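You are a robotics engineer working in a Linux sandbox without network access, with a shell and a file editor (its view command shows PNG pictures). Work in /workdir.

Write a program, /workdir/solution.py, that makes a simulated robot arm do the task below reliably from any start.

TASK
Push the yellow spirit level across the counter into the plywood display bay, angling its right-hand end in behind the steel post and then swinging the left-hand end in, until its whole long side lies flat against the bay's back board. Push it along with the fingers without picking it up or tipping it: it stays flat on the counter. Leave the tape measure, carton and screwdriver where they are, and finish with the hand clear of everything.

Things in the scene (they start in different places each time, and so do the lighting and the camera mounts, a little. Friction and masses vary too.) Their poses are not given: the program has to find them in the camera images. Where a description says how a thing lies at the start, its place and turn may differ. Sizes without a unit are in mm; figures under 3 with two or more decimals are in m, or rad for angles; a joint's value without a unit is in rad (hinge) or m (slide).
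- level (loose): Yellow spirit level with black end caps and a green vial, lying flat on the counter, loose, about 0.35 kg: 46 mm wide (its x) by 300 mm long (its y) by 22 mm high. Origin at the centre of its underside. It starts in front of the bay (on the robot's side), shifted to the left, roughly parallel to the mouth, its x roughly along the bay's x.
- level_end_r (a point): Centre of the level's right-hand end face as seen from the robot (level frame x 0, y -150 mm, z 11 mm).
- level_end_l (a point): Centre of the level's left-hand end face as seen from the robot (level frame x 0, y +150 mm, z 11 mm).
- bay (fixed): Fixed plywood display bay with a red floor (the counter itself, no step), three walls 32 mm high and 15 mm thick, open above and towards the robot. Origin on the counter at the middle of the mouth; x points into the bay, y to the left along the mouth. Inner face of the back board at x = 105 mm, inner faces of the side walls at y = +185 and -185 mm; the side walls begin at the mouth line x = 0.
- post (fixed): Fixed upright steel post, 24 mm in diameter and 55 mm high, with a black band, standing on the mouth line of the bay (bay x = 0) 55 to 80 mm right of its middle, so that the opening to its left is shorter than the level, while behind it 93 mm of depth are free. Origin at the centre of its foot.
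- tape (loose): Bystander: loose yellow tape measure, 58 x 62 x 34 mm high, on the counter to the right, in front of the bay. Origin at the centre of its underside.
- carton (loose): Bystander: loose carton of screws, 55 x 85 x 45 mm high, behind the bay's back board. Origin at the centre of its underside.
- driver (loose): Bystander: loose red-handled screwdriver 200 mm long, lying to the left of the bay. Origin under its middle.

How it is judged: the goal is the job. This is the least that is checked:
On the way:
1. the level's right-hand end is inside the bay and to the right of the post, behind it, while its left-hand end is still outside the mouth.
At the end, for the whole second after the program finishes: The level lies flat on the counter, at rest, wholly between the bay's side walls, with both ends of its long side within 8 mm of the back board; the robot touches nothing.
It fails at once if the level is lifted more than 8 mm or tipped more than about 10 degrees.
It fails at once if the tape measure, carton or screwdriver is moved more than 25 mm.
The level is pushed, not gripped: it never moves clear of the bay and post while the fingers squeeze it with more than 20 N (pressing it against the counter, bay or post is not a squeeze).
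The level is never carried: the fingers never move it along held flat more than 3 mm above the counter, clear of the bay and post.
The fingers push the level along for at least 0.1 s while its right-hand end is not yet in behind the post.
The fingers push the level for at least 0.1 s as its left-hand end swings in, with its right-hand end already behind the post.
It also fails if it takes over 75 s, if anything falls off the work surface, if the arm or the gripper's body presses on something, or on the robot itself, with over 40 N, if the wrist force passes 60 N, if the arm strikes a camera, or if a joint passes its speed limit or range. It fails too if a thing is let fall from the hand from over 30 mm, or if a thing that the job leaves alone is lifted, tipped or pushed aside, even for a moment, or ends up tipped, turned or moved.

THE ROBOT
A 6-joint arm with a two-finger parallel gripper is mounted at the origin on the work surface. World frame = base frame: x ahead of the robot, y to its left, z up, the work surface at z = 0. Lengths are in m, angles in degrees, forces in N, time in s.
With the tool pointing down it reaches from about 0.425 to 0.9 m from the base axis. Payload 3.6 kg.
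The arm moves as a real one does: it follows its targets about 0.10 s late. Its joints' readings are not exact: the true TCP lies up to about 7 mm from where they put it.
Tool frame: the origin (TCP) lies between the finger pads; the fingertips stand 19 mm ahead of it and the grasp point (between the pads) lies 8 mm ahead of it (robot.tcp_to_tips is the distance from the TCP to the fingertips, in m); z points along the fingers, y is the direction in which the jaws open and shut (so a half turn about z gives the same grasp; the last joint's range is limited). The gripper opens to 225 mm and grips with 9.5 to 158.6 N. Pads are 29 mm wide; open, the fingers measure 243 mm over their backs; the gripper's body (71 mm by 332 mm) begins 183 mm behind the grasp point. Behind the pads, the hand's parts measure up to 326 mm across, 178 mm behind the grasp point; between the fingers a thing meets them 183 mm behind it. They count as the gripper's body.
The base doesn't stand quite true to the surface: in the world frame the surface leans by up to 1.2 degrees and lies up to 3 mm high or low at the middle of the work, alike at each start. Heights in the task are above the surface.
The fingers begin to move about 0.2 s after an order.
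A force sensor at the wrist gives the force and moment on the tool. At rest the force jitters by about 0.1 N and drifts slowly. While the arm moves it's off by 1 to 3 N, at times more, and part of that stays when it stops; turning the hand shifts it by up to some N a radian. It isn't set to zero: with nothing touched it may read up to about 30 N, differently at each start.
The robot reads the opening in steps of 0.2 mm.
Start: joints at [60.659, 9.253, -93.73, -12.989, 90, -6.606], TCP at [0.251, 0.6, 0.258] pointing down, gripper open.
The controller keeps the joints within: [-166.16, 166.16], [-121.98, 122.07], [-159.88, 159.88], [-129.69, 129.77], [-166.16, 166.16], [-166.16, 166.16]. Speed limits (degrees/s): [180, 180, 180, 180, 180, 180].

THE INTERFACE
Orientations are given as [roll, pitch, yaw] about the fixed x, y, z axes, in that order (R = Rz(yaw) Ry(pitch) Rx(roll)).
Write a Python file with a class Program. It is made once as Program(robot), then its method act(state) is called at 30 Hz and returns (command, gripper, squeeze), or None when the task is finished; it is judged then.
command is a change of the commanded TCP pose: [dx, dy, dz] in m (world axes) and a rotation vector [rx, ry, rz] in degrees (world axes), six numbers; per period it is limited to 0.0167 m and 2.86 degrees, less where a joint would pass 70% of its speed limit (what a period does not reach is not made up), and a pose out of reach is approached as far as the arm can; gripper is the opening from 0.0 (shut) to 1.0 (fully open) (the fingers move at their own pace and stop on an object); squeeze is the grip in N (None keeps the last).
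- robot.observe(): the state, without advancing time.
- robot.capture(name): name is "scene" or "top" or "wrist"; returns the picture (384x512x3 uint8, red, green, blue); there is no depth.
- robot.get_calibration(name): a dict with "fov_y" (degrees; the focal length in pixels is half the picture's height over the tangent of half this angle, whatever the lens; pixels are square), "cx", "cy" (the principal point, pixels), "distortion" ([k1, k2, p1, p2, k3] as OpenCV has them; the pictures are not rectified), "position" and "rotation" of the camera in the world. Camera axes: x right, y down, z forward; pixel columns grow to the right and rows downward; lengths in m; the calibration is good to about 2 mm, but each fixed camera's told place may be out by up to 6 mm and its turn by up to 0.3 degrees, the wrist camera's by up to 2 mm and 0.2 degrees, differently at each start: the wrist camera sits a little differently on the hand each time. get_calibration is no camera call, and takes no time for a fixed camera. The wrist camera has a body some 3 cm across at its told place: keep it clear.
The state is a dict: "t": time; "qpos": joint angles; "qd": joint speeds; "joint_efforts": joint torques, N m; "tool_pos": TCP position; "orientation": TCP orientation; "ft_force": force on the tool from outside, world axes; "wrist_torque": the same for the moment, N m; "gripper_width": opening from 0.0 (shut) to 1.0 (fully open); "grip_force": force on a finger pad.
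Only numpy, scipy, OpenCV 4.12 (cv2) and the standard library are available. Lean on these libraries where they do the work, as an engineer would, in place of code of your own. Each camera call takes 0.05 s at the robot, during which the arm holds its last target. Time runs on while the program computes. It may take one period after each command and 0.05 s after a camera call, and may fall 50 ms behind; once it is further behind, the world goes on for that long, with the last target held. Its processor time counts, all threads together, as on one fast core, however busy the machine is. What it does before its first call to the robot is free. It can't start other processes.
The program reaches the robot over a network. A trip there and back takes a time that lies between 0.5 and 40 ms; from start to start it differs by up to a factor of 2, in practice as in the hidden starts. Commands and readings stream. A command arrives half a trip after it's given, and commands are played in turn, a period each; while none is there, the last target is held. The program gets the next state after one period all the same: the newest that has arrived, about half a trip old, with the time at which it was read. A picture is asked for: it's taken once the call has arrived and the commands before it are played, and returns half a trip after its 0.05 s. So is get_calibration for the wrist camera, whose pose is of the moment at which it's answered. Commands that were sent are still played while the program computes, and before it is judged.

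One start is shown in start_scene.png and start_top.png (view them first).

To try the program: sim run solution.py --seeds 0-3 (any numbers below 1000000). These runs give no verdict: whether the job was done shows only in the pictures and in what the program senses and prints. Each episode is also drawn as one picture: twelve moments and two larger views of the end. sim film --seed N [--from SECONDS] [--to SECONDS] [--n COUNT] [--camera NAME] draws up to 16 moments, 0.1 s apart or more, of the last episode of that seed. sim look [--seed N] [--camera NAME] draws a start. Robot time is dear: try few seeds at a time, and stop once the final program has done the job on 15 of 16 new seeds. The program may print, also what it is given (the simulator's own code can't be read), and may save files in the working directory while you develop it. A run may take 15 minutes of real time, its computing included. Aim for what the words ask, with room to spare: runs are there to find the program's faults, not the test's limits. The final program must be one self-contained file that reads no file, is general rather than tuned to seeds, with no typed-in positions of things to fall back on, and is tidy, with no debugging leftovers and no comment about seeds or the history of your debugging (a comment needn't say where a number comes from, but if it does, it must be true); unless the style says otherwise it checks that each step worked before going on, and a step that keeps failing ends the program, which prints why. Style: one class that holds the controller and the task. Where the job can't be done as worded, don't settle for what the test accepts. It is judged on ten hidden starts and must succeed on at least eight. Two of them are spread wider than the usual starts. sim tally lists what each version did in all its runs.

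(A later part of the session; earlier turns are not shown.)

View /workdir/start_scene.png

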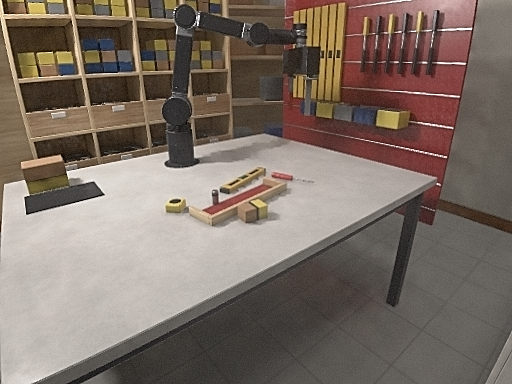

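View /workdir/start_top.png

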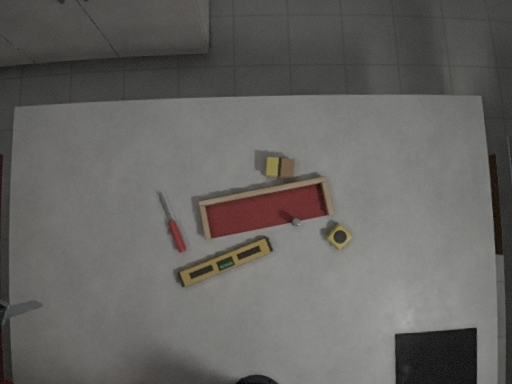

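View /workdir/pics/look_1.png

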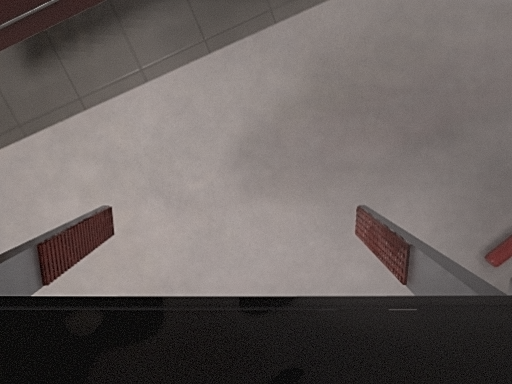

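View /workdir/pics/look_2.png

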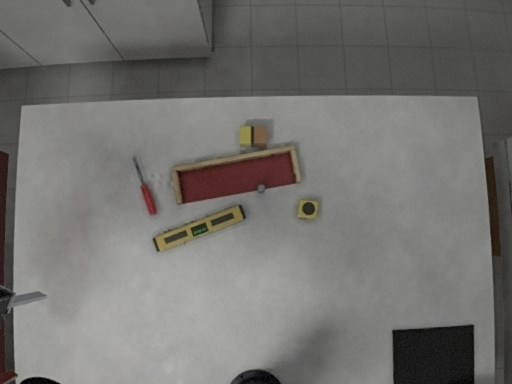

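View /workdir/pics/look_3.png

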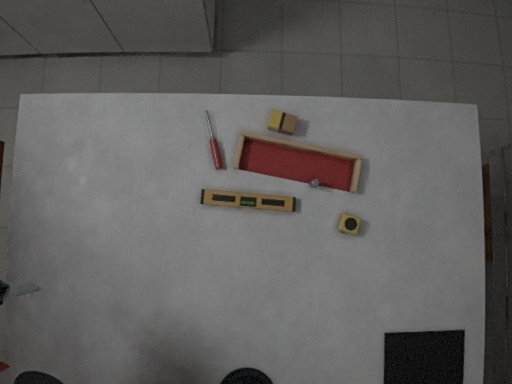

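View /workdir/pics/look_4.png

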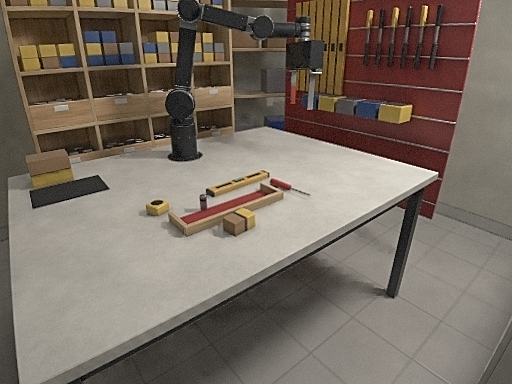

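```bash
mkdir -p /workdir/dev /workdir/data; cd /workdir; cat > dev/probe1.py <<'E'
import numpy as np, cv2, pickle, time
from scipy.spatial.transform import Rotation as Rot
np.set_printoptions(precision=4, suppress=True)
class Program:
    def __init__(s, robot):
        s.r=robot; s.g=s.run(); s.grip=1.0; s.log=[]; s.shots=[]
    def act(s, st):
        s.st=st; s.log.append(st)
        return next(s.g, None)
    def shot(s,n):
        im=s.r.capture(n); c=s.r.get_calibration(n); s.shots.append((n,im,c,s.r.observe()))
    def move(s,p,R,v=0.25,w=60):
        p=np.array(p,float); dp=p-s.p; dr=(R*s.R.inv()).as_rotvec(degrees=True)
        n=int(max(np.linalg.norm(dp)/v,np.linalg.norm(dr)/w)*30*1.5)+2
        u=np.linspace(0,1,n+1); u=u*u*(3-2*u)
        for d in np.diff(u): yield (np.r_[dp*d,dr*d],s.grip,20)
        s.p=p; s.R=R
    def wait(s,t):
        for i in range(int(t*30)): yield (np.zeros(6),s.grip,20)
    def run(s):
        st=s.st; print(st, s.r.tcp_to_tips, [a for a in dir(s.r) if a[0]!='_'])
        s.p=np.array(st['tool_pos']); s.R=Rot.from_euler('xyz',st['orientation'],degrees=True)
        for n in ('top','scene','wrist'):
            s.shot(n); print(n,s.shots[-1][2])
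        R0=s.R
        c=s.shots[-1][2]
        print('cam in tool',R0.inv().apply(np.array(c['position'])-s.p), R0.inv().as_matrix()@np.array(c['rotation']))
        yaw0=st['orientation'][2]
        f=np.array(c['rotation'])[:,1]; up=np.degrees(np.arctan2(-f[1],-f[0])); print('image up heading',up)
        R1=Rot.from_euler('z',-up,degrees=True)*R0
        for p,g in (([0.52,0.05,0.25],1),([0.55,0.05,0.12],1),([0.55,0.05,0.12],0.5),([0.45,0.05,0.1],0)):
            s.grip=g
            yield from s.move(p,R1); yield from s.wait(1.0)
            for n in ('wrist','top','scene'): s.shot(n)
            c=s.shots[-3][2]; st=s.st; R=Rot.from_euler('xyz',st['orientation'],degrees=True)
            print(st['t'],st['tool_pos'],st['orientation'],st['qpos'],st['ft_force'],st['gripper_width'])
            print('cam in tool',R.inv().apply(np.array(c['position'])-st['tool_pos']), (R.inv()*Rot.from_matrix(c['rotation'])).as_euler('xyz',degrees=True))
        pickle.dump((s.shots,s.log),open('/workdir/data/p1_%d.pkl'%(time.time()%100000),'wb'))
E
sim run dev/probe1.py --seeds 1; ls data
```

```text
seed 1: stopped at 0.28 s: the program stopped with an error, or used up its computing time (0.28 s)
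  peaks (forces smoothed over 0.04 s; joint_speed as a share of its limit): {'wrist_N': 0.29, 'joint_speed': 0.0}
  printed:
    Traceback (most recent call last):
      File "/workdir/dev/probe1.py", line 9, in act
        return next(s.g, None)
      File "/workdir/dev/probe1.py", line 29, in run
        f=np.array(c['rotation'])[:,1]; up=np.degrees(np.arctan2(-f[1],-f[0])); print('image up heading',up)
          ~~~~~~~~~~~~~~~~~~~~~~~^^^^^
    IndexError: too many indices for array: array is 1-dimensional, but 2 were indexed
    {'t': 0.0, 'qpos': array([ 60.6594,   9.2732, -93.7538, -12.9735,  90.0006,  -6.6061]), 'qd': array([-0.0067,  0.0232, -0.0929,  0.0118,  0.1409,  0.1285]), 'joint_efforts': array([ -0.5098, -60.3993,  40.6746, -11.0314,  -0.044 ,   0.0042]), 'tool_pos': array([0.2511, 0.5993, 0.257 ]), 'orientation': array([-179.9932,    0.0531,   67.2655]), 'ft_force': array([ 0.9293, -6.065 , -2.7329]), 'wrist_torque': array([-0.0508,  0.0342, -0.0709]), 'grip_force': 0.0, 'gripper_width': 0.9997865338432802} 0.019 ['PlanningError', 'capture', 'get_calibration', 'observe', 'tcp_to_tips']
    top {'fov_y': 54.15470246796867, 'cx': 254.13229129826146, 'cy': 195.59406157531356, 'distortion': array([-0.1133,  0.    ,  0.    ,  0.    ,  0.    ]), 'position': array([ 0.5119, -0.0231,  1.1981]), 'rotation': array([-174.1848,    1.1855,  -91.1542])}
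    scene {'fov_y': 65.00922389172666, 'cx': 257.1005134518866, 'cy': 188.90121772458858, 'distortion': array([-0.0762,  0.    ,  0.    ,  0.    ,  0.    ]), 'position': array([ 1.4244, -0.6795,  0.4479]), 'rotation': array([-111.5886,   -1.1422,   49.9125])}
    wrist {'fov_y': 60.89325766988309, 'cx': 254.69008406515218, 'cy': 194.8579108891824, 'distortion': array([-0.0052,  0.    ,  0.    ,  0.    ,  0.    ]), 'position': array([0.299 , 0.6701, 0.5313]), 'rotation': array([168.1424,  -0.0002, -22.7173])}
    cam in tool [ 0.0836  0.0169 -0.2743] [ 65.0015 155.0813  22.6386]
1 run
```

```bash
cd /workdir; python3 - <<'E'
s=open('dev/probe1.py').read()
s=s.replace("R0.inv().as_matrix()@np.array(c['rotation']))","0)")
s=s.replace("f=np.array(c['rotation'])[:,1]; up=np.degrees(np.arctan2(-f[1],-f[0])); print('image up heading',up)","")
s=s.replace("R1=Rot.from_euler('z',-up,degrees=True)*R0","R1=Rot.from_euler('xyz',[180,0,0],degrees=True)")
s=s.replace("Rot.from_matrix(c['rotation'])","Rot.from_euler('xyz',c['rotation'],degrees=True)")
s=s.replace("([0.45,0.05,0.1],0)):","([0.45,0.05,0.1],0),([0.43,-0.1,0.06],0)):")
s=s.replace("        pickle.dump","""        f0=np.mean([l['ft_force'] for l in s.log[-10:]],0)
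        yield from s.move([0.43,-0.1,0.04],R1)
        for i in range(200):
            yield (np.r_[0,0,-0.0003,0,0,0],0,20); s.p[2]-=0.0003
            f=s.st['ft_force']-f0
            if f[2]>1 or i%10==0: print(round(s.st['t'],2),s.p[2],s.st['tool_pos'],f)
            if f[2]>5: break
        for i in range(10):
            yield (np.zeros(6),0,20); print(s.st['tool_pos'],s.st['ft_force']-f0)
        for n in ('wrist','top','scene'): s.shot(n)
        yield from s.move([0.43,-0.1,0.1],R1)
        pickle.dump""")
open('dev/probe1.py','w').write(s)
E
sim run dev/probe1.py --seeds 1; ls data
```

```text
seed 1: stopped at 16.14 s: the force at the wrist passed 60 N (16.14 s)
  peaks (forces smoothed over 0.04 s; joint_speed as a share of its limit): {'wrist_N': 64.96, 'joint_speed': 0.24}
  printed:
    {'t': 0.0, 'qpos': array([ 60.6594,   9.2732, -93.7538, -12.9735,  90.0006,  -6.6061]), 'qd': array([-0.0067,  0.0232, -0.0929,  0.0118,  0.1409,  0.1285]), 'joint_efforts': array([ -0.5098, -60.3993,  40.6746, -11.0314,  -0.044 ,   0.0042]), 'tool_pos': array([0.2511, 0.5993, 0.257 ]), 'orientation': array([-179.9932,    0.0531,   67.2655]), 'ft_force': array([ 0.9293, -6.065 , -2.7329]), 'wrist_torque': array([-0.0508,  0.0342, -0.0709]), 'grip_force': 0.0, 'gripper_width': 0.9997865338432802} 0.019 ['PlanningError', 'capture', 'get_calibration', 'observe', 'tcp_to_tips']
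    top {'fov_y': 54.15470246796867, 'cx': 254.13229129826146, 'cy': 195.59406157531356, 'distortion': array([-0.1133,  0.    ,  0.    ,  0.    ,  0.    ]), 'position': array([ 0.5119, -0.0231,  1.1981]), 'rotation': array([-174.1848,    1.1855,  -91.1542])}
    scene {'fov_y': 65.00922389172666, 'cx': 257.1005134518866, 'cy': 188.90121772458858, 'distortion': array([-0.0762,  0.    ,  0.    ,  0.    ,  0.    ]), 'position': array([ 1.4244, -0.6795,  0.4479]), 'rotation': array([-111.5886,   -1.1422,   49.9125])}
    wrist {'fov_y': 60.89325766988309, 'cx': 254.69008406515218, 'cy': 194.8579108891824, 'distortion': array([-0.0052,  0.    ,  0.    ,  0.    ,  0.    ]), 'position': array([0.299 , 0.6701, 0.5313]), 'rotation': array([168.1424,  -0.0002, -22.7173])}
    cam in tool [ 0.0836  0.0169 -0.2743] 0
    4.9917 [0.5201 0.0503 0.2505] [179.998   -0.0598   0.0136] [  -2.7035   -7.7136 -112.2282  -14.5744   90.0008   -2.7171] [-3.8898 -6.0619 -2.6134] 0.9997865338432802
    cam in tool [ 0.0836  0.0169 -0.2743] [-11.8048   0.0069  89.9868]
    7.1333 [0.5502 0.0503 0.1207] [179.9977  -0.0756  -0.0005] [  -2.5583    5.2846 -124.0436  -39.4038   90.0011   -2.5578] [-3.5277 -6.1111 -2.2272] 0.9997865338432802
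    cam in tool [ 0.0836  0.0168 -0.2743] [-11.8068   0.0071  89.981 ]
    8.475 [0.5502 0.0503 0.1206] [179.9972  -0.0725   0.0014] [  -2.5565    5.2847 -124.0471  -39.4043   90.0004   -2.5579] [-3.4727 -5.9878 -2.3192] 0.5256070443831717
    cam in tool [ 0.0836  0.0169 -0.2743] [-11.8052   0.0065  89.9824]
    10.4167 [0.4503 0.0502 0.1006] [179.9964  -0.0737  -0.0123] [  -3.1362   -5.8356 -139.5202  -43.7584   90.0004   -3.1239] [-3.6994 -6.0838 -2.5906] 0.0017433069465445164
    cam in tool [ 0.0836  0.0169 -0.2743] [-11.8044   0.0066  89.9801]
    12.6917 [ 0.43   -0.0998  0.0604] [179.9833  -0.0423  -0.0007] [ -22.8266   -0.8827 -145.3051  -54.4679   90.001   -22.8258] [-3.6576 -6.1947 -2.0905] 0.0017433069465445164
    cam in tool [ 0.0836  0.0169 -0.2743] [-11.8057   0.007   89.9826]
    13.17 0.0397 [ 0.4314 -0.1004  0.0522] [0.7397 0.7823 1.9497]
    13.5 0.03669999999999998 [ 0.4304 -0.1     0.0386] [-0.206   0.1869  0.1494]
    13.83 0.033699999999999966 [ 0.4302 -0.0999  0.0354] [ 0.4088 -0.0161 -0.5011]
    14.17 0.03069999999999995 [ 0.4301 -0.0999  0.0324] [0.2002 0.0839 0.5032]
    14.5 0.027699999999999933 [ 0.4301 -0.0999  0.0294] [-0.3946  0.5194 -0.6015]
    14.83 0.024699999999999916 [ 0.4301 -0.0999  0.0264] [-0.008   0.1505 -0.0589]
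    15.17 0.0216999999999999 [ 0.4301 -0.0999  0.0234] [-0.2948 -0.151  -0.1064]
    15.5 0.018699999999999883 [ 0.4301 -0.0999  0.0204] [ 0.1234 -0.023  -0.2007]
    15.83 0.015699999999999867 [ 0.4301 -0.0999  0.0174] [-0.1342  0.0004 -0.2822]
    16.07 0.013599999999999867 [ 0.4302 -0.0999  0.0154] [-10.9738   4.131   20.0268]
    [ 0.4302 -0.0999  0.0152] [-27.1243  10.5204  49.948 ]
seed 1 drawn, picture: /workdir/pics/film_2_1.png
1 run
```

```bash
cd /workdir; for i in $(seq 10 33); do p=$(sim look --seed $i --camera top | awk '{print $2}'); mv $p data/top_$i.png; done; python3 - <<'E'
import cv2,numpy as np
ims=[cv2.imread(f'data/top_{i}.png')[70:330,90:430] for i in range(10,34)]
print(cv2.imread('data/top_10.png').shape)
cv2.imwrite('pics/m.png',np.vstack([np.hstack(ims[i:i+6]) for i in range(0,24,6)]))
E
```

View /workdir/pics/m.png

View /workdir/pics/film_2_1.png

```text
(384, 512, 3)
```

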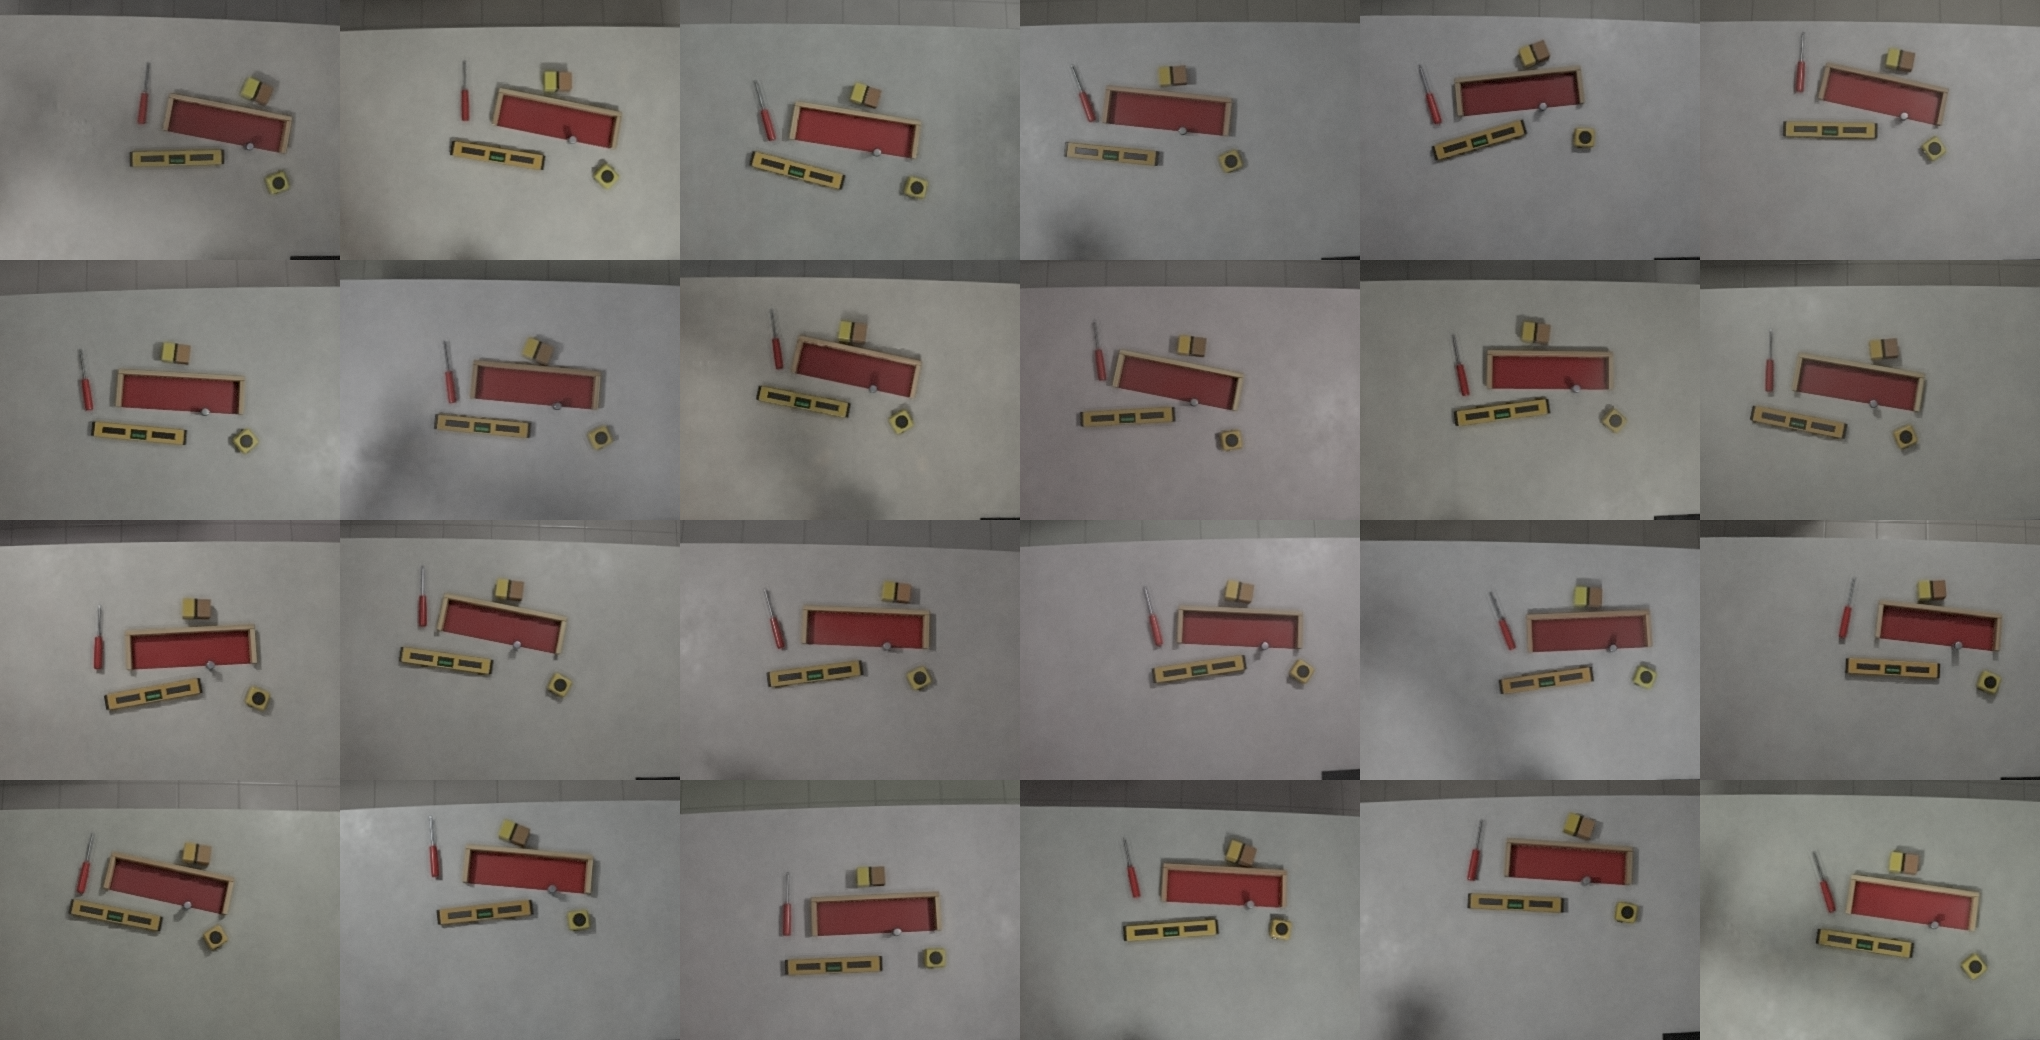

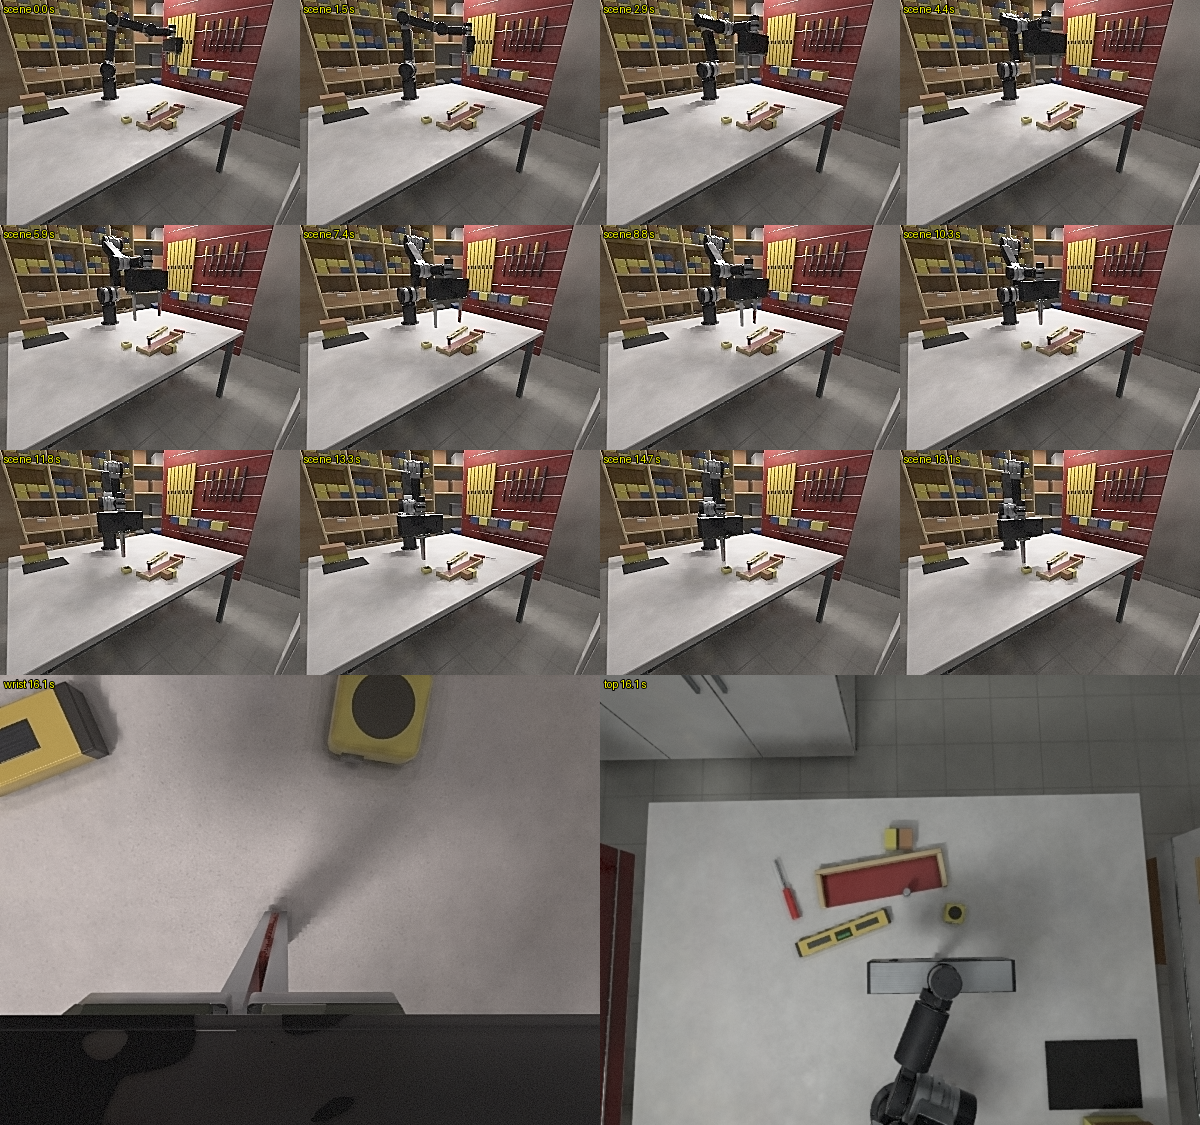

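```bash
cd /workdir; cat > dev/probe2.py <<'E'
import numpy as np, cv2, pickle, time
from scipy.spatial.transform import Rotation as Rot
np.set_printoptions(precision=4, suppress=True)
def proj(c,P):
    R=Rot.from_euler('xyz',c['rotation'],degrees=True).as_matrix(); q=(P-c['position'])@R
    x=q[...,:2]/q[...,2:]; f=192/np.tan(np.radians(c['fov_y']/2))
    return x*(1+c['distortion'][0]*(x**2).sum(-1,keepdims=True))*f+[c['cx'],c['cy']]
class Program:
    def __init__(s, robot):
        s.r=robot; s.g=s.run(); s.grip=1.0; s.log=[]; s.shots=[]
    def act(s, st):
        s.st=st; s.log.append(st)
        return next(s.g, None)
    def shot(s,n):
        im=s.r.capture(n); c=s.r.get_calibration(n); s.shots.append((n,im,c,s.r.observe())); return im,c
    def move(s,p,R,v=0.3,w=70):
        p=np.array(p,float); dp=p-s.p; dr=(R*s.R.inv()).as_rotvec(degrees=True)
        n=int(max(np.linalg.norm(dp)/v,np.linalg.norm(dr)/w)*30*1.5)+8
        u=np.linspace(0,1,n+1); u=u*u*(3-2*u)
        for d in np.diff(u): yield (np.r_[dp*d,dr*d],s.grip,20)
        s.p=p; s.R=R
    def wait(s,t):
        for i in range(int(t*30)): yield (np.zeros(6),s.grip,20)
    def run(s):
        st=s.st
        s.p=np.array(st['tool_pos']); s.R=Rot.from_euler('xyz',st['orientation'],degrees=True)
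        s.shot('wrist'); s.shot('scene'); im,c=s.shot('top')
        X,Y=np.meshgrid(np.arange(0.3,0.95,0.002),np.arange(-0.45,0.5,0.002),indexing='ij')
        uv=proj(c,np.dstack([X,Y,0*X])).astype(np.float32)
        h=cv2.cvtColor(cv2.remap(im,uv,None,cv2.INTER_LINEAR),cv2.COLOR_RGB2HSV)
        def rect(m):
            n,l,stt,_=cv2.connectedComponentsWithStats(m.astype(np.uint8)); k=1+np.argmax(stt[1:,4]); P=np.c_[X[l==k],Y[l==k]]
            w,v=np.linalg.eigh(np.cov(P.T)); a=v[:,0]*np.sign(v[0,0]); return P.mean(0),a
        red=((h[...,0]<8)|(h[...,0]>170))&(h[...,1]>100)
        b,a=rect(red); b=b-a*0.052; yb=np.arctan2(a[1],a[0]); l=np.array([-a[1],a[0]])
        yel=(h[...,0]>15)&(h[...,0]<35)&(h[...,1]>100)&(((X-b[0])*a[0]+(Y-b[1])*a[1])<-0.005)
        L,n=rect(yel); yl=np.arctan2(n[1],n[0]); m=np.array([-n[1],n[0]])
        print(b,np.degrees(yb),L,np.degrees(yl))
        for p,z,y,g in ((b-0.06*a+0.05*l,0.2,yb,1),(b-0.06*a,0.09,yb,1),(L-0.05*n,0.09,yl,1),(L-0.05*n,0.032,yl,0.8),(L-0.05*n,0.09,yl,0.),(L+0.18*m,0.09,yl,0),(L+0.18*m,0.09,yl-np.pi/2,0.1),(b+0.02*a+0.03*l,0.09,yb,0.3)):
            s.grip=g
            yield from s.move([*p,z],Rot.from_euler('xyz',[np.pi,0,y])); yield from s.wait(0.6)
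            for k in ('wrist','top','scene'): s.shot(k)
            print(s.st['t'],s.st['tool_pos']-s.p,s.st['qpos'],s.st['gripper_width'])
        pickle.dump((s.shots,s.log),open('/workdir/data/p2_%d.pkl'%(time.time()*10%1000000),'wb'))
E
sim run dev/probe2.py --seeds 10-11; ls data/*.pkl
python3 - <<'E'
import cv2,numpy as np,pickle,glob
for j,f in enumerate(sorted(glob.glob('data/p2_*.pkl'))):
    sh,_=pickle.load(open(f,'rb')); ims=[s[1][...,::-1] for s in sh if s[0]=='wrist']
    cv2.imwrite(f'pics/w{j}.png',np.vstack([np.hstack(ims[i:i+3]) for i in range(0,9,3)]))
E
```

```text
seed 10: ran (21.11 s)
  peaks (forces smoothed over 0.04 s; joint_speed as a share of its limit): {'wrist_N': 33.56, 'joint_speed': 0.44}
  printed:
    [ 0.5679 -0.21  ] -9.02653847986551 [ 0.5136 -0.0921] -11.939658677630964
    5.0833 [0.0001 0.0002 0.0005] [ -24.277    -3.1001 -117.0032  -23.9629   90.0007  -15.2634] 0.9997865338432802
    6.8167 [ 0.0004 -0.      0.0008] [ -29.3662    7.9359 -127.6214  -45.6523   90.0009  -20.3003] 0.9997865338432802
    8.575 [0.0003 0.0001 0.0006] [ -19.0664   -1.6419 -138.1865  -46.6295   90.0007   -7.1262] 0.9997865338432802
    9.9667 [0.0051 0.0009 0.0061] [ -19.0369    7.7945 -143.3974  -62.0118   90.3137   -7.1236] 0.8001778884639331
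    11.3583 [-0.      0.0007  0.0002] [ -19.0385   -1.6324 -138.226   -46.6308   90.0253   -7.0776] 0.2806724183936672
    13.4167 [0.0001 0.0002 0.0006] [   0.9976    9.186  -126.068   -45.3114   89.9763   12.9423] 0.0017433069465445164
    16.45 [0.0002 0.0004 0.0007] [   1.0417    9.1992 -125.9599  -45.1535   89.9445  102.9697] 0.1002401494263097
    19.5417 [-0.     -0.      0.0005] [ -24.1101   16.3148 -116.2336  -42.6013   89.9442  -15.0675] 0.29984879480565685
seed 11: ran (21.25 s)
  peaks (forces smoothed over 0.04 s; joint_speed as a share of its limit): {'wrist_N': 4.33, 'joint_speed': 0.46}
  printed:
    [ 0.5971 -0.1491] -11.749540942179635 [0.5434 0.0335] -9.258331867041543
    4.8667 [0.0002 0.0003 0.0005] [ -16.8047   -0.7196 -114.7312  -24.0706   90.0006   -5.0582] 0.9997865338432802
    6.6167 [0.0005 0.0001 0.0008] [ -21.9712    8.9704 -126.3178  -45.3849   90.0007  -10.1857] 0.9997865338432802
    8.6667 [0.0001 0.0002 0.0005] [  -3.8382    1.6139 -134.9298  -46.5963   90.0008    5.4272] 0.9997865338432802
    10.0833 [0.0004 0.0005 0.0009] [  -3.8      10.7969 -139.8975  -60.7992   90.001     5.4313] 0.8001778884639331
    11.5 [-0.0002  0.0006  0.    ] [  -3.798     1.644  -134.9676  -46.6267   90.0008    5.4314] 0.2859023392333007
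    13.5833 [0.0002 0.0001 0.0006] [  13.2457   15.2136 -117.8211  -43.0862   89.9463   22.5128] 0.0017433069465445164
    16.6333 [0.0001 0.0001 0.0002] [  13.2456   15.2736 -117.7087  -42.9255   89.946   112.5229] 0.1002401494263097
    19.65 [0.     0.0001 0.0005] [ -17.9649   17.9425 -113.7929  -41.7926   89.9464   -6.2002] 0.29984879480565685
seed 10 drawn, picture: /workdir/pics/film_4_10.png
seed 11 drawn, picture: /workdir/pics/film_4_11.png
2 run
data/p2_193464.pkl
```

View /workdir/pics/w0.png

View /workdir/pics/film_4_10.png

```bash
cd /workdir; ls -la data/*.pkl pics
```

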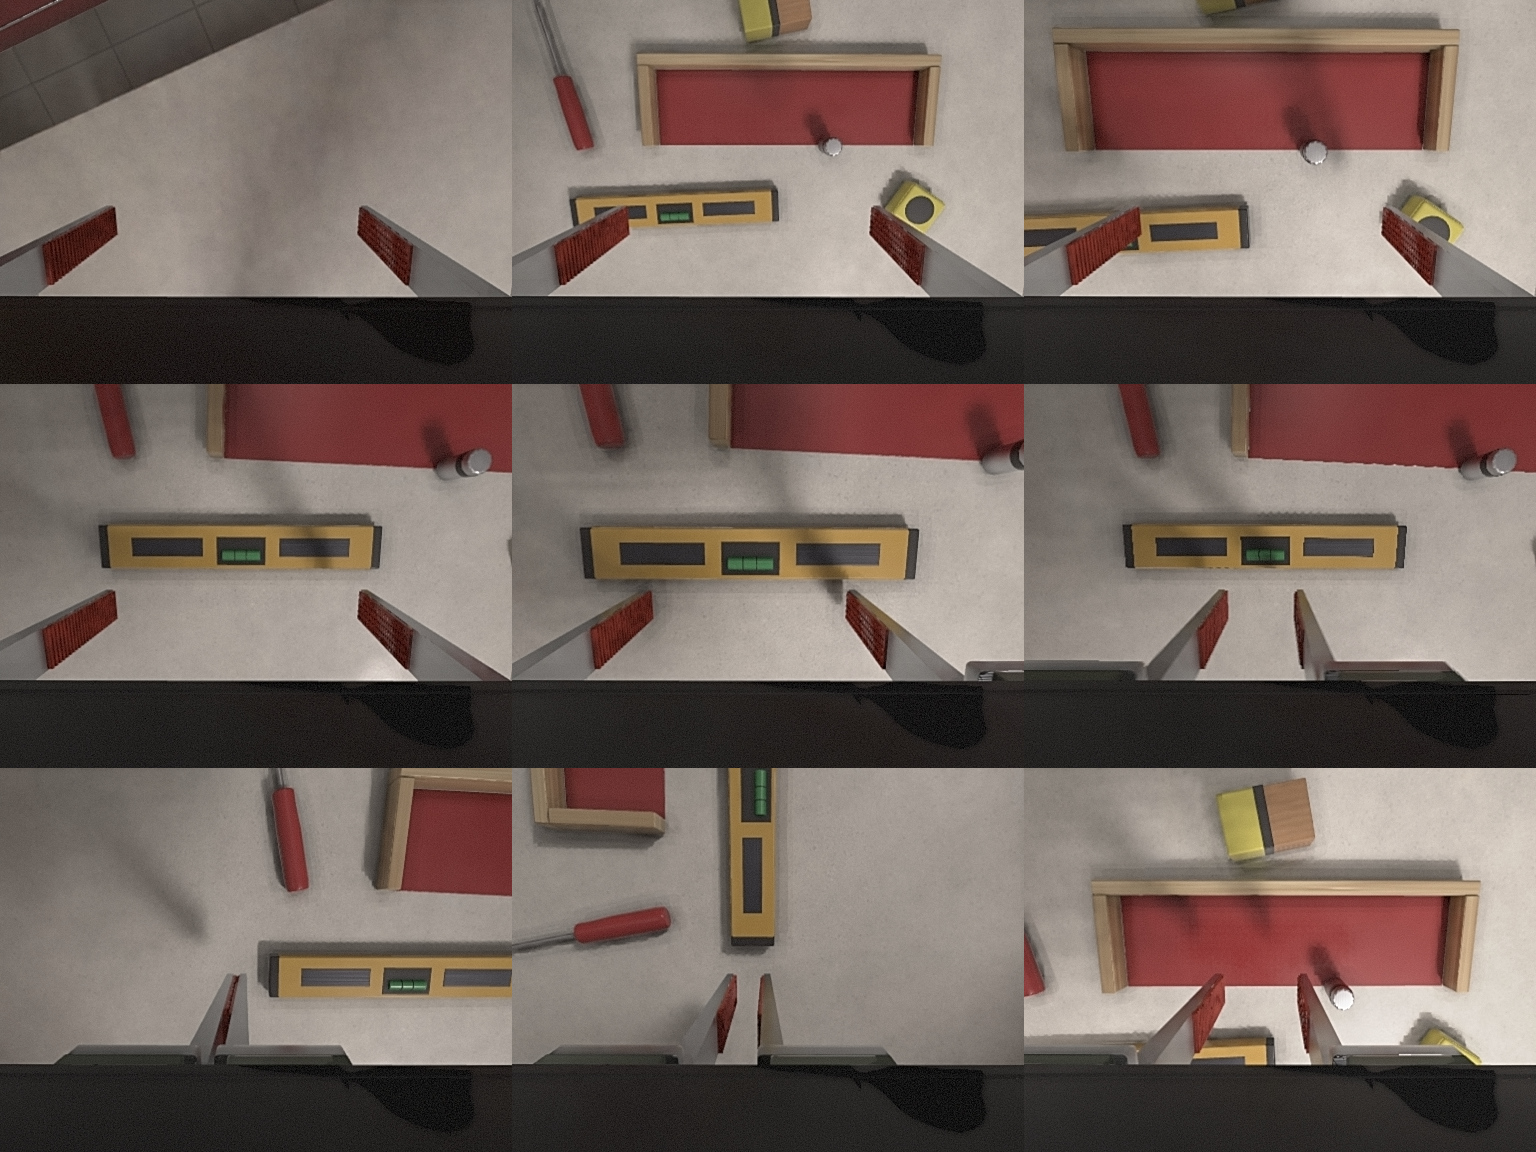

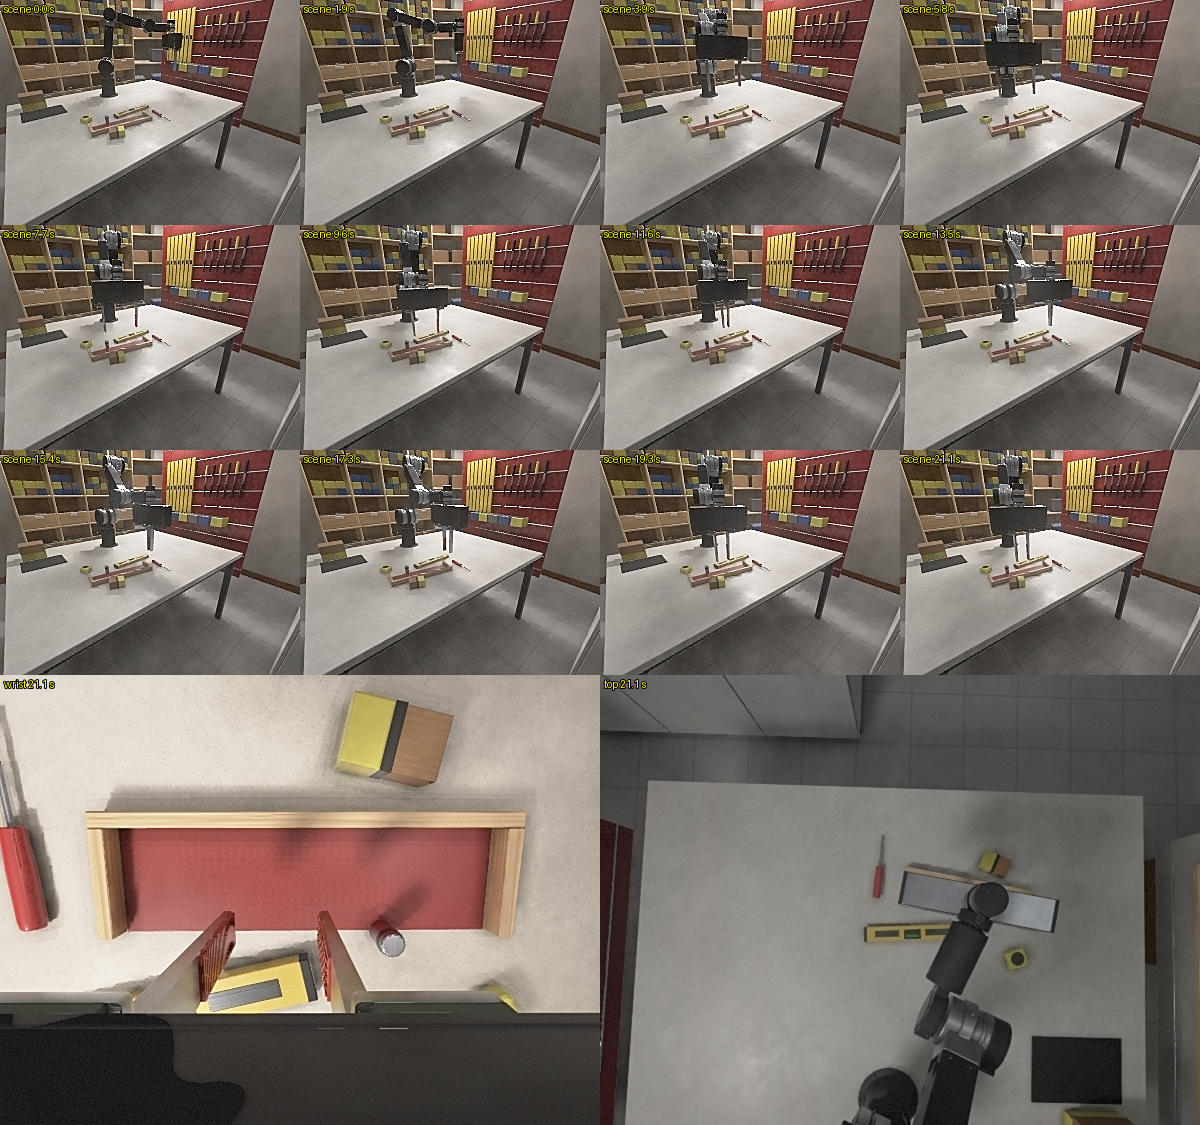

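```text
-rw-r--r-- 1 agent agent 16209547 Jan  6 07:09 data/p2_193464.pkl

pics:
total 12260
drwxr-xr-x 2 agent agent    4096 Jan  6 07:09 .
drwxr-xr-x 5 agent agent    4096 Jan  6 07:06 ..
-rw-r--r-- 1 agent agent 1912636 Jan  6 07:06 film_2_1.png
-rw-r--r-- 1 agent agent 1958134 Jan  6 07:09 film_4_10.png
-rw-r--r-- 1 agent agent 1973621 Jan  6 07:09 film_4_11.png
-rw-r--r-- 1 agent agent  263162 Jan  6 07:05 look_1.png
-rw-r--r-- 1 agent agent  222298 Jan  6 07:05 look_2.png
-rw-r--r-- 1 agent agent  227338 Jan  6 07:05 look_3.png
-rw-r--r-- 1 agent agent  322798 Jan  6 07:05 look_4.png
-rw-r--r-- 1 agent agent 2740159 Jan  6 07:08 m.png
-rw-r--r-- 1 agent agent 2911244 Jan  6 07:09 w0.png
```

```bash
cd /workdir; python3 - <<'E'
import cv2,numpy as np,pickle,glob
from scipy.spatial.transform import Rotation as Rot
sh,_=pickle.load(open('data/p2_193464.pkl','rb')); W=[s for s in sh if s[0]=='wrist']
def z(i,x0,y0,w,h,k): return cv2.resize(W[i][1][y0:y0+h,x0:x0+w,::-1],None,fx=k,fy=k,interpolation=cv2.INTER_CUBIC)
cv2.imwrite('pics/z.png',np.vstack([z(4,50,125,380,170,4),z(2,0,10,380,170,4)]))
S=[s for s in sh if s[0]=='scene']
a=[cv2.resize(S[i][1][70:240,170:340,::-1],None,fx=4,fy=4,interpolation=cv2.INTER_CUBIC) for i in (4,7)]
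b=[z(6,170,170,136,136,5),z(7,170,150,136,136,5)]
cv2.imwrite('pics/z2.png',np.vstack([np.hstack(a),np.hstack(b)]))
for s in W:
    c=s[2];st=s[3];R=Rot.from_euler('xyz',st['orientation'],degrees=True)
    print(R.inv().apply(np.array(c['position'])-st['tool_pos']), (R.inv()*Rot.from_euler('xyz',c['rotation'],degrees=True)).as_euler('xyz',degrees=True))
print(c)
E
```

View /workdir/pics/z.png

View /workdir/pics/z2.png

```text
[ 0.08358497  0.01685559 -0.27430798] [-1.18053808e+01  7.31886985e-03  8.99826855e+01]
[ 0.08358334  0.01685666 -0.27431126] [-1.18049568e+01  6.72671852e-03  8.99834124e+01]
[ 0.08358703  0.01685509 -0.27430884] [-1.18048974e+01  6.97326512e-03  8.99833310e+01]
[ 0.08358605  0.01685414 -0.27431384] [-1.18047464e+01  6.84285142e-03  8.99826762e+01]
[ 0.08358489  0.01685564 -0.27431194] [-1.18052145e+01  6.45774572e-03  8.99833001e+01]
[ 0.08358712  0.016855   -0.27430873] [-1.18053777e+01  6.42832698e-03  8.99830582e+01]
[ 0.08358642  0.01685465 -0.27431512] [-1.18046165e+01  6.40675315e-03  8.99827888e+01]
[ 0.08358609  0.01685593 -0.27431207] [-1.18048716e+01  6.75445547e-03  8.99828782e+01]
[ 0.08358491  0.01685455 -0.27430784] [-1.18055961e+01  6.72413104e-03  8.99827694e+01]
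{'fov_y': 60.89325766988309, 'cx': 254.69008406515218, 'cy': 194.8579108891824, 'distortion': array([-0.00517517,  0.        ,  0.        ,  0.        ,  0.        ]), 'position': array([ 0.70107  , -0.1570278,  0.3649296]), 'rotation': array([ 1.68246993e+02, -6.64854559e-02, -1.01746831e+02])}
```

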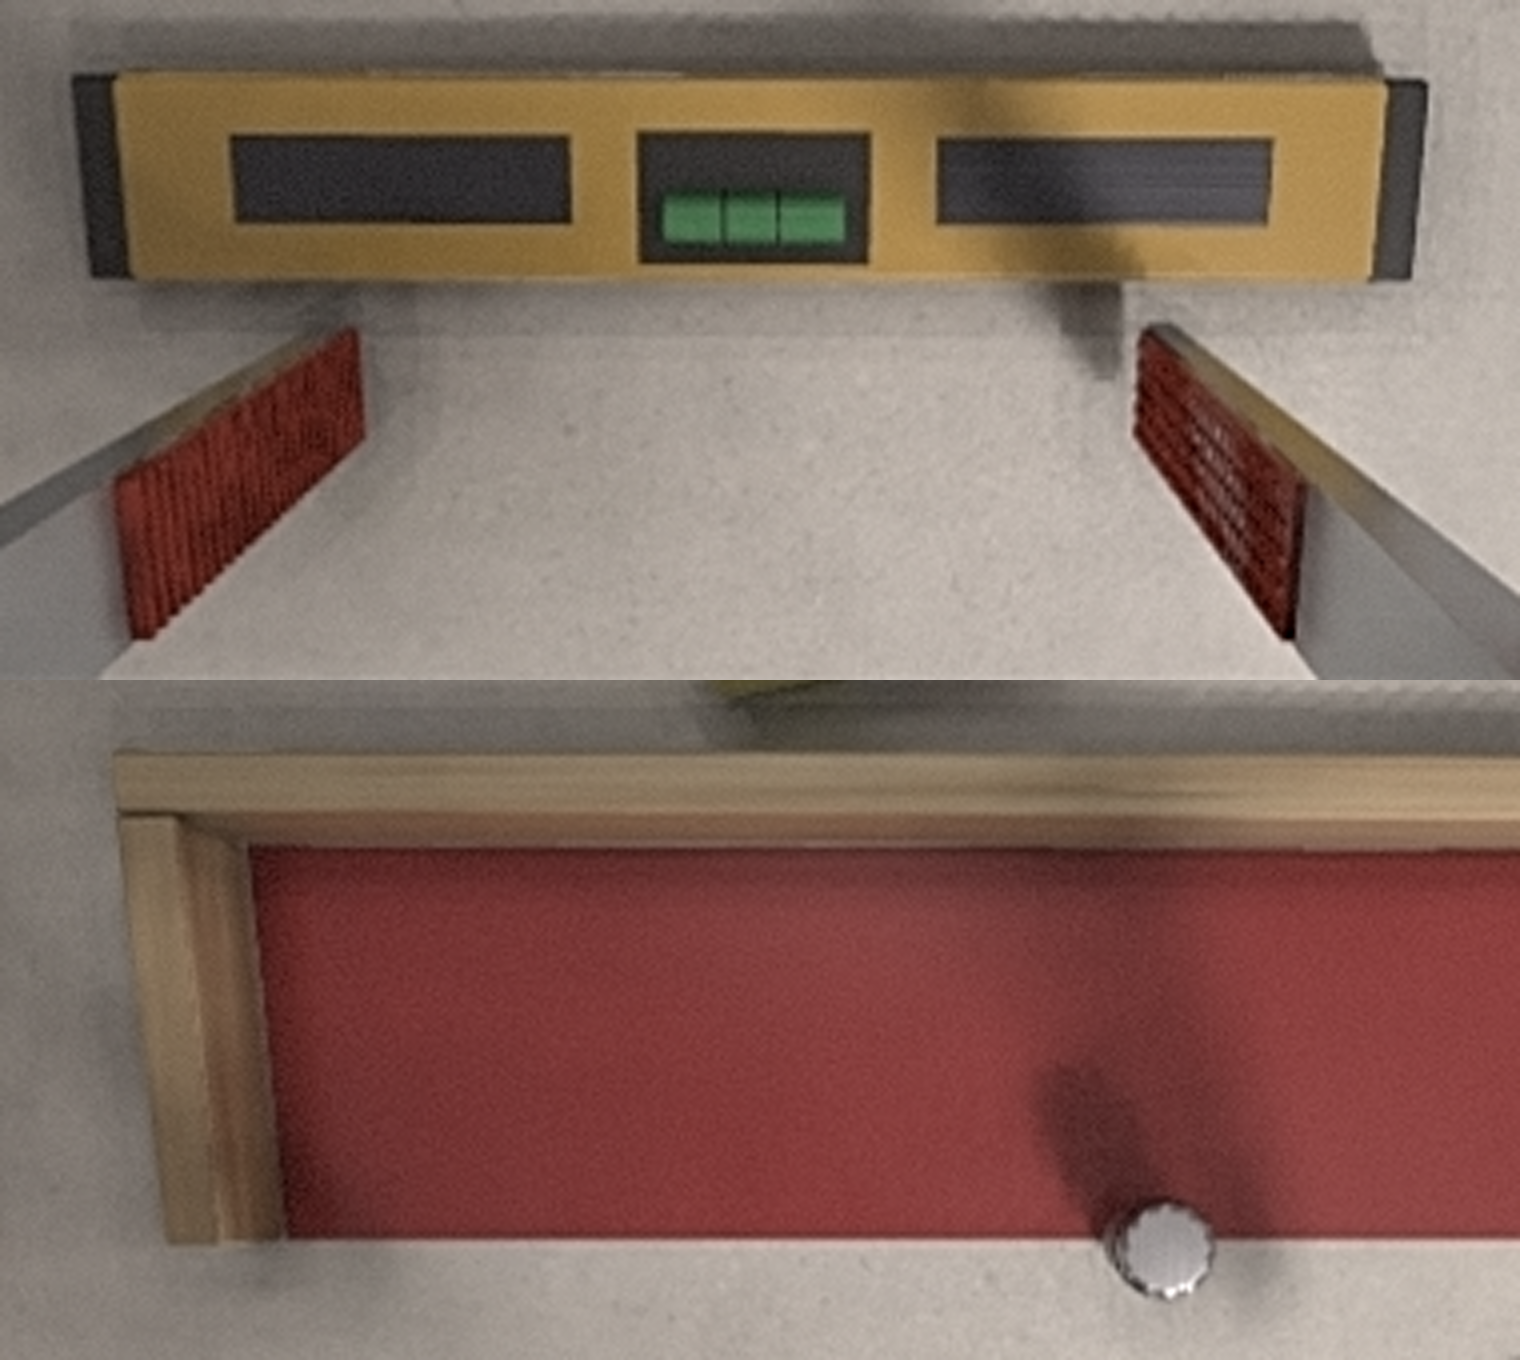

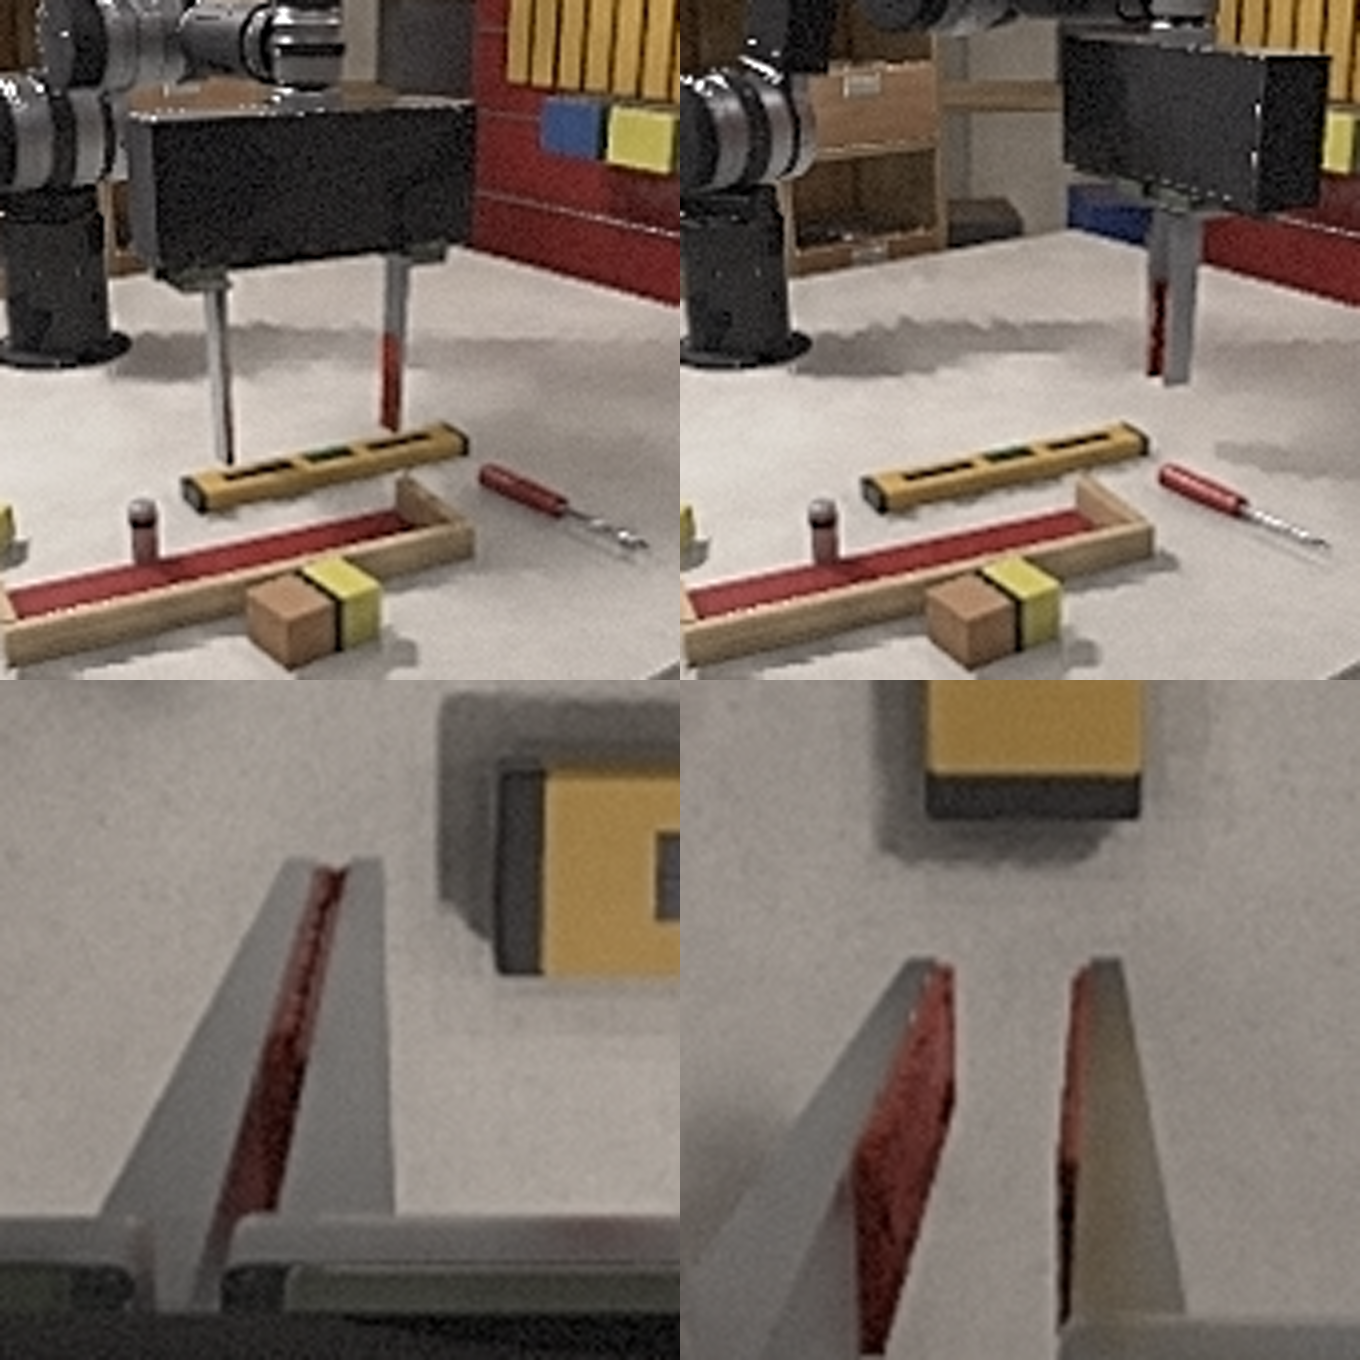

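```bash
cd /workdir; cat > dev/meas.py <<'E'
import cv2,numpy as np,pickle
from scipy.spatial.transform import Rotation as Rot
np.set_printoptions(precision=1,suppress=True,linewidth=150)
def proj(c,P):
    R=Rot.from_euler('xyz',c['rotation'],degrees=True).as_matrix(); q=(P-c['position'])@R
    x=q[...,:2]/q[...,2:]; f=192/np.tan(np.radians(c['fov_y']/2))
    return x*(1+c['distortion'][0]*(x**2).sum(-1,keepdims=True))*f+[c['cx'],c['cy']]
sh,_=pickle.load(open('data/p2_193464.pkl','rb')); W=[s for s in sh if s[0]=='wrist']
L=np.array([0.5434,0.0335]); a=np.radians(-9.258)
for i in (3,4):
    x,y=np.meshgrid(np.arange(-40,40,.25),np.arange(-170,170,.25),indexing='ij')
    P=np.dstack([L[0]+(x*np.cos(a)-y*np.sin(a))/1e3,L[1]+(x*np.sin(a)+y*np.cos(a))/1e3,0*x+0.020])
    v=cv2.remap(W[i][1].astype(np.float32),proj(W[i][2],P).astype(np.float32),None,cv2.INTER_CUBIC)
    g=v[...,1]-v[...,2]; lum=v.mean(2)
    def pk(p,ax,th):
        d=np.abs(np.gradient(p)); return np.array([ax[k] for k in range(1,len(d)-1) if d[k]>d[k-1] and d[k]>=d[k+1] and d[k]>th*d.max()])
    m=(x[:,0]>0)&(x[:,0]<6)
    print('y',pk(g[m].mean(0),y[0],.4)); print('ylum',pk(lum[m].mean(0),y[0],.25))
    for y0 in (-80,0,80):
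        m=abs(y[0]-y0)<(20 if y0 else 4); print(y0,pk(g[:,m].mean(1),x[:,0],.4))
E
python3 dev/meas.py
```

```text
y [-142.2 -141.2 -140.2 -139.2 -138.2 -118.  -117.  -116.  -115.  -114.   -44.2  -43.2  -42.2  -41.2  -40.2  -29.5  -28.5  -27.5  -26.5  -25.5   22.
   23.    24.    25.2   26.2   36.8   37.8   38.8   40.    41.   111.8  112.8  113.8  114.8  137.   138.   139.   140. ]
ylum [-149.5 -140.5 -116.5  -42.   -40.5  -27.5   24.2   38.5  113.8  138.2  147.5]
-80 [-28.5 -27.5 -26.5 -25.5 -24.2 -16.5 -15.5 -14.5 -13.5 -12.5 -11.2   3.5   4.5   5.5   6.5   7.8  16.   17.   18.   19.   20. ]
0 [-28.5 -27.5 -26.5 -23.  -22.  -21.2 -18.8 -17.8 -16.8 -15.8  -8.   -7.   -6.   -5.    4.5   5.5   6.8   7.5   8.8  16.   17.   18.   19.   20.
  21. ]
80 [-27.5 -26.5 -25.2 -24.2 -15.5 -14.5 -13.5 -12.5 -11.5   3.5   4.5   5.5   6.5   7.5   8.8  17.   18.   19.   20.   21. ]
y [-140.8 -139.8 -139.  -116.8 -116.  -115.2 -114.2  -43.8  -42.8  -42.   -41.2  -40.2  -28.8  -28.   -27.   -26.2  -25.2   22.2   23.2   24.    24.8
   25.8   37.2   38.    39.    39.8  113.   113.8  114.8  137.8  138.5  139.5]
ylum [-149.  -140.  -115.8  -41.8  -27.2   24.2   38.8  113.8  138.2  147.2]
-80 [-27.  -26.2 -25.2 -24.5 -15.2 -14.2 -13.5 -12.5 -11.8   4.5   5.2   6.    7.    7.8  17.5  18.2  19.2  20.   20.8]
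0 [-27.2 -26.2 -25.5 -22.5 -21.8 -20.8 -18.  -17.2 -16.2  -7.2  -6.2  -5.5   5.2   6.    7.    7.8   8.5   9.5  17.5  18.2  19.   20.   20.8]
80 [-27.2 -26.2 -25.5 -24.5 -23.5 -14.5 -13.5 -12.8 -11.8 -11.    5.2   6.    6.8   7.8   8.5  18.2  19.   19.8  20.8  21.5]
```

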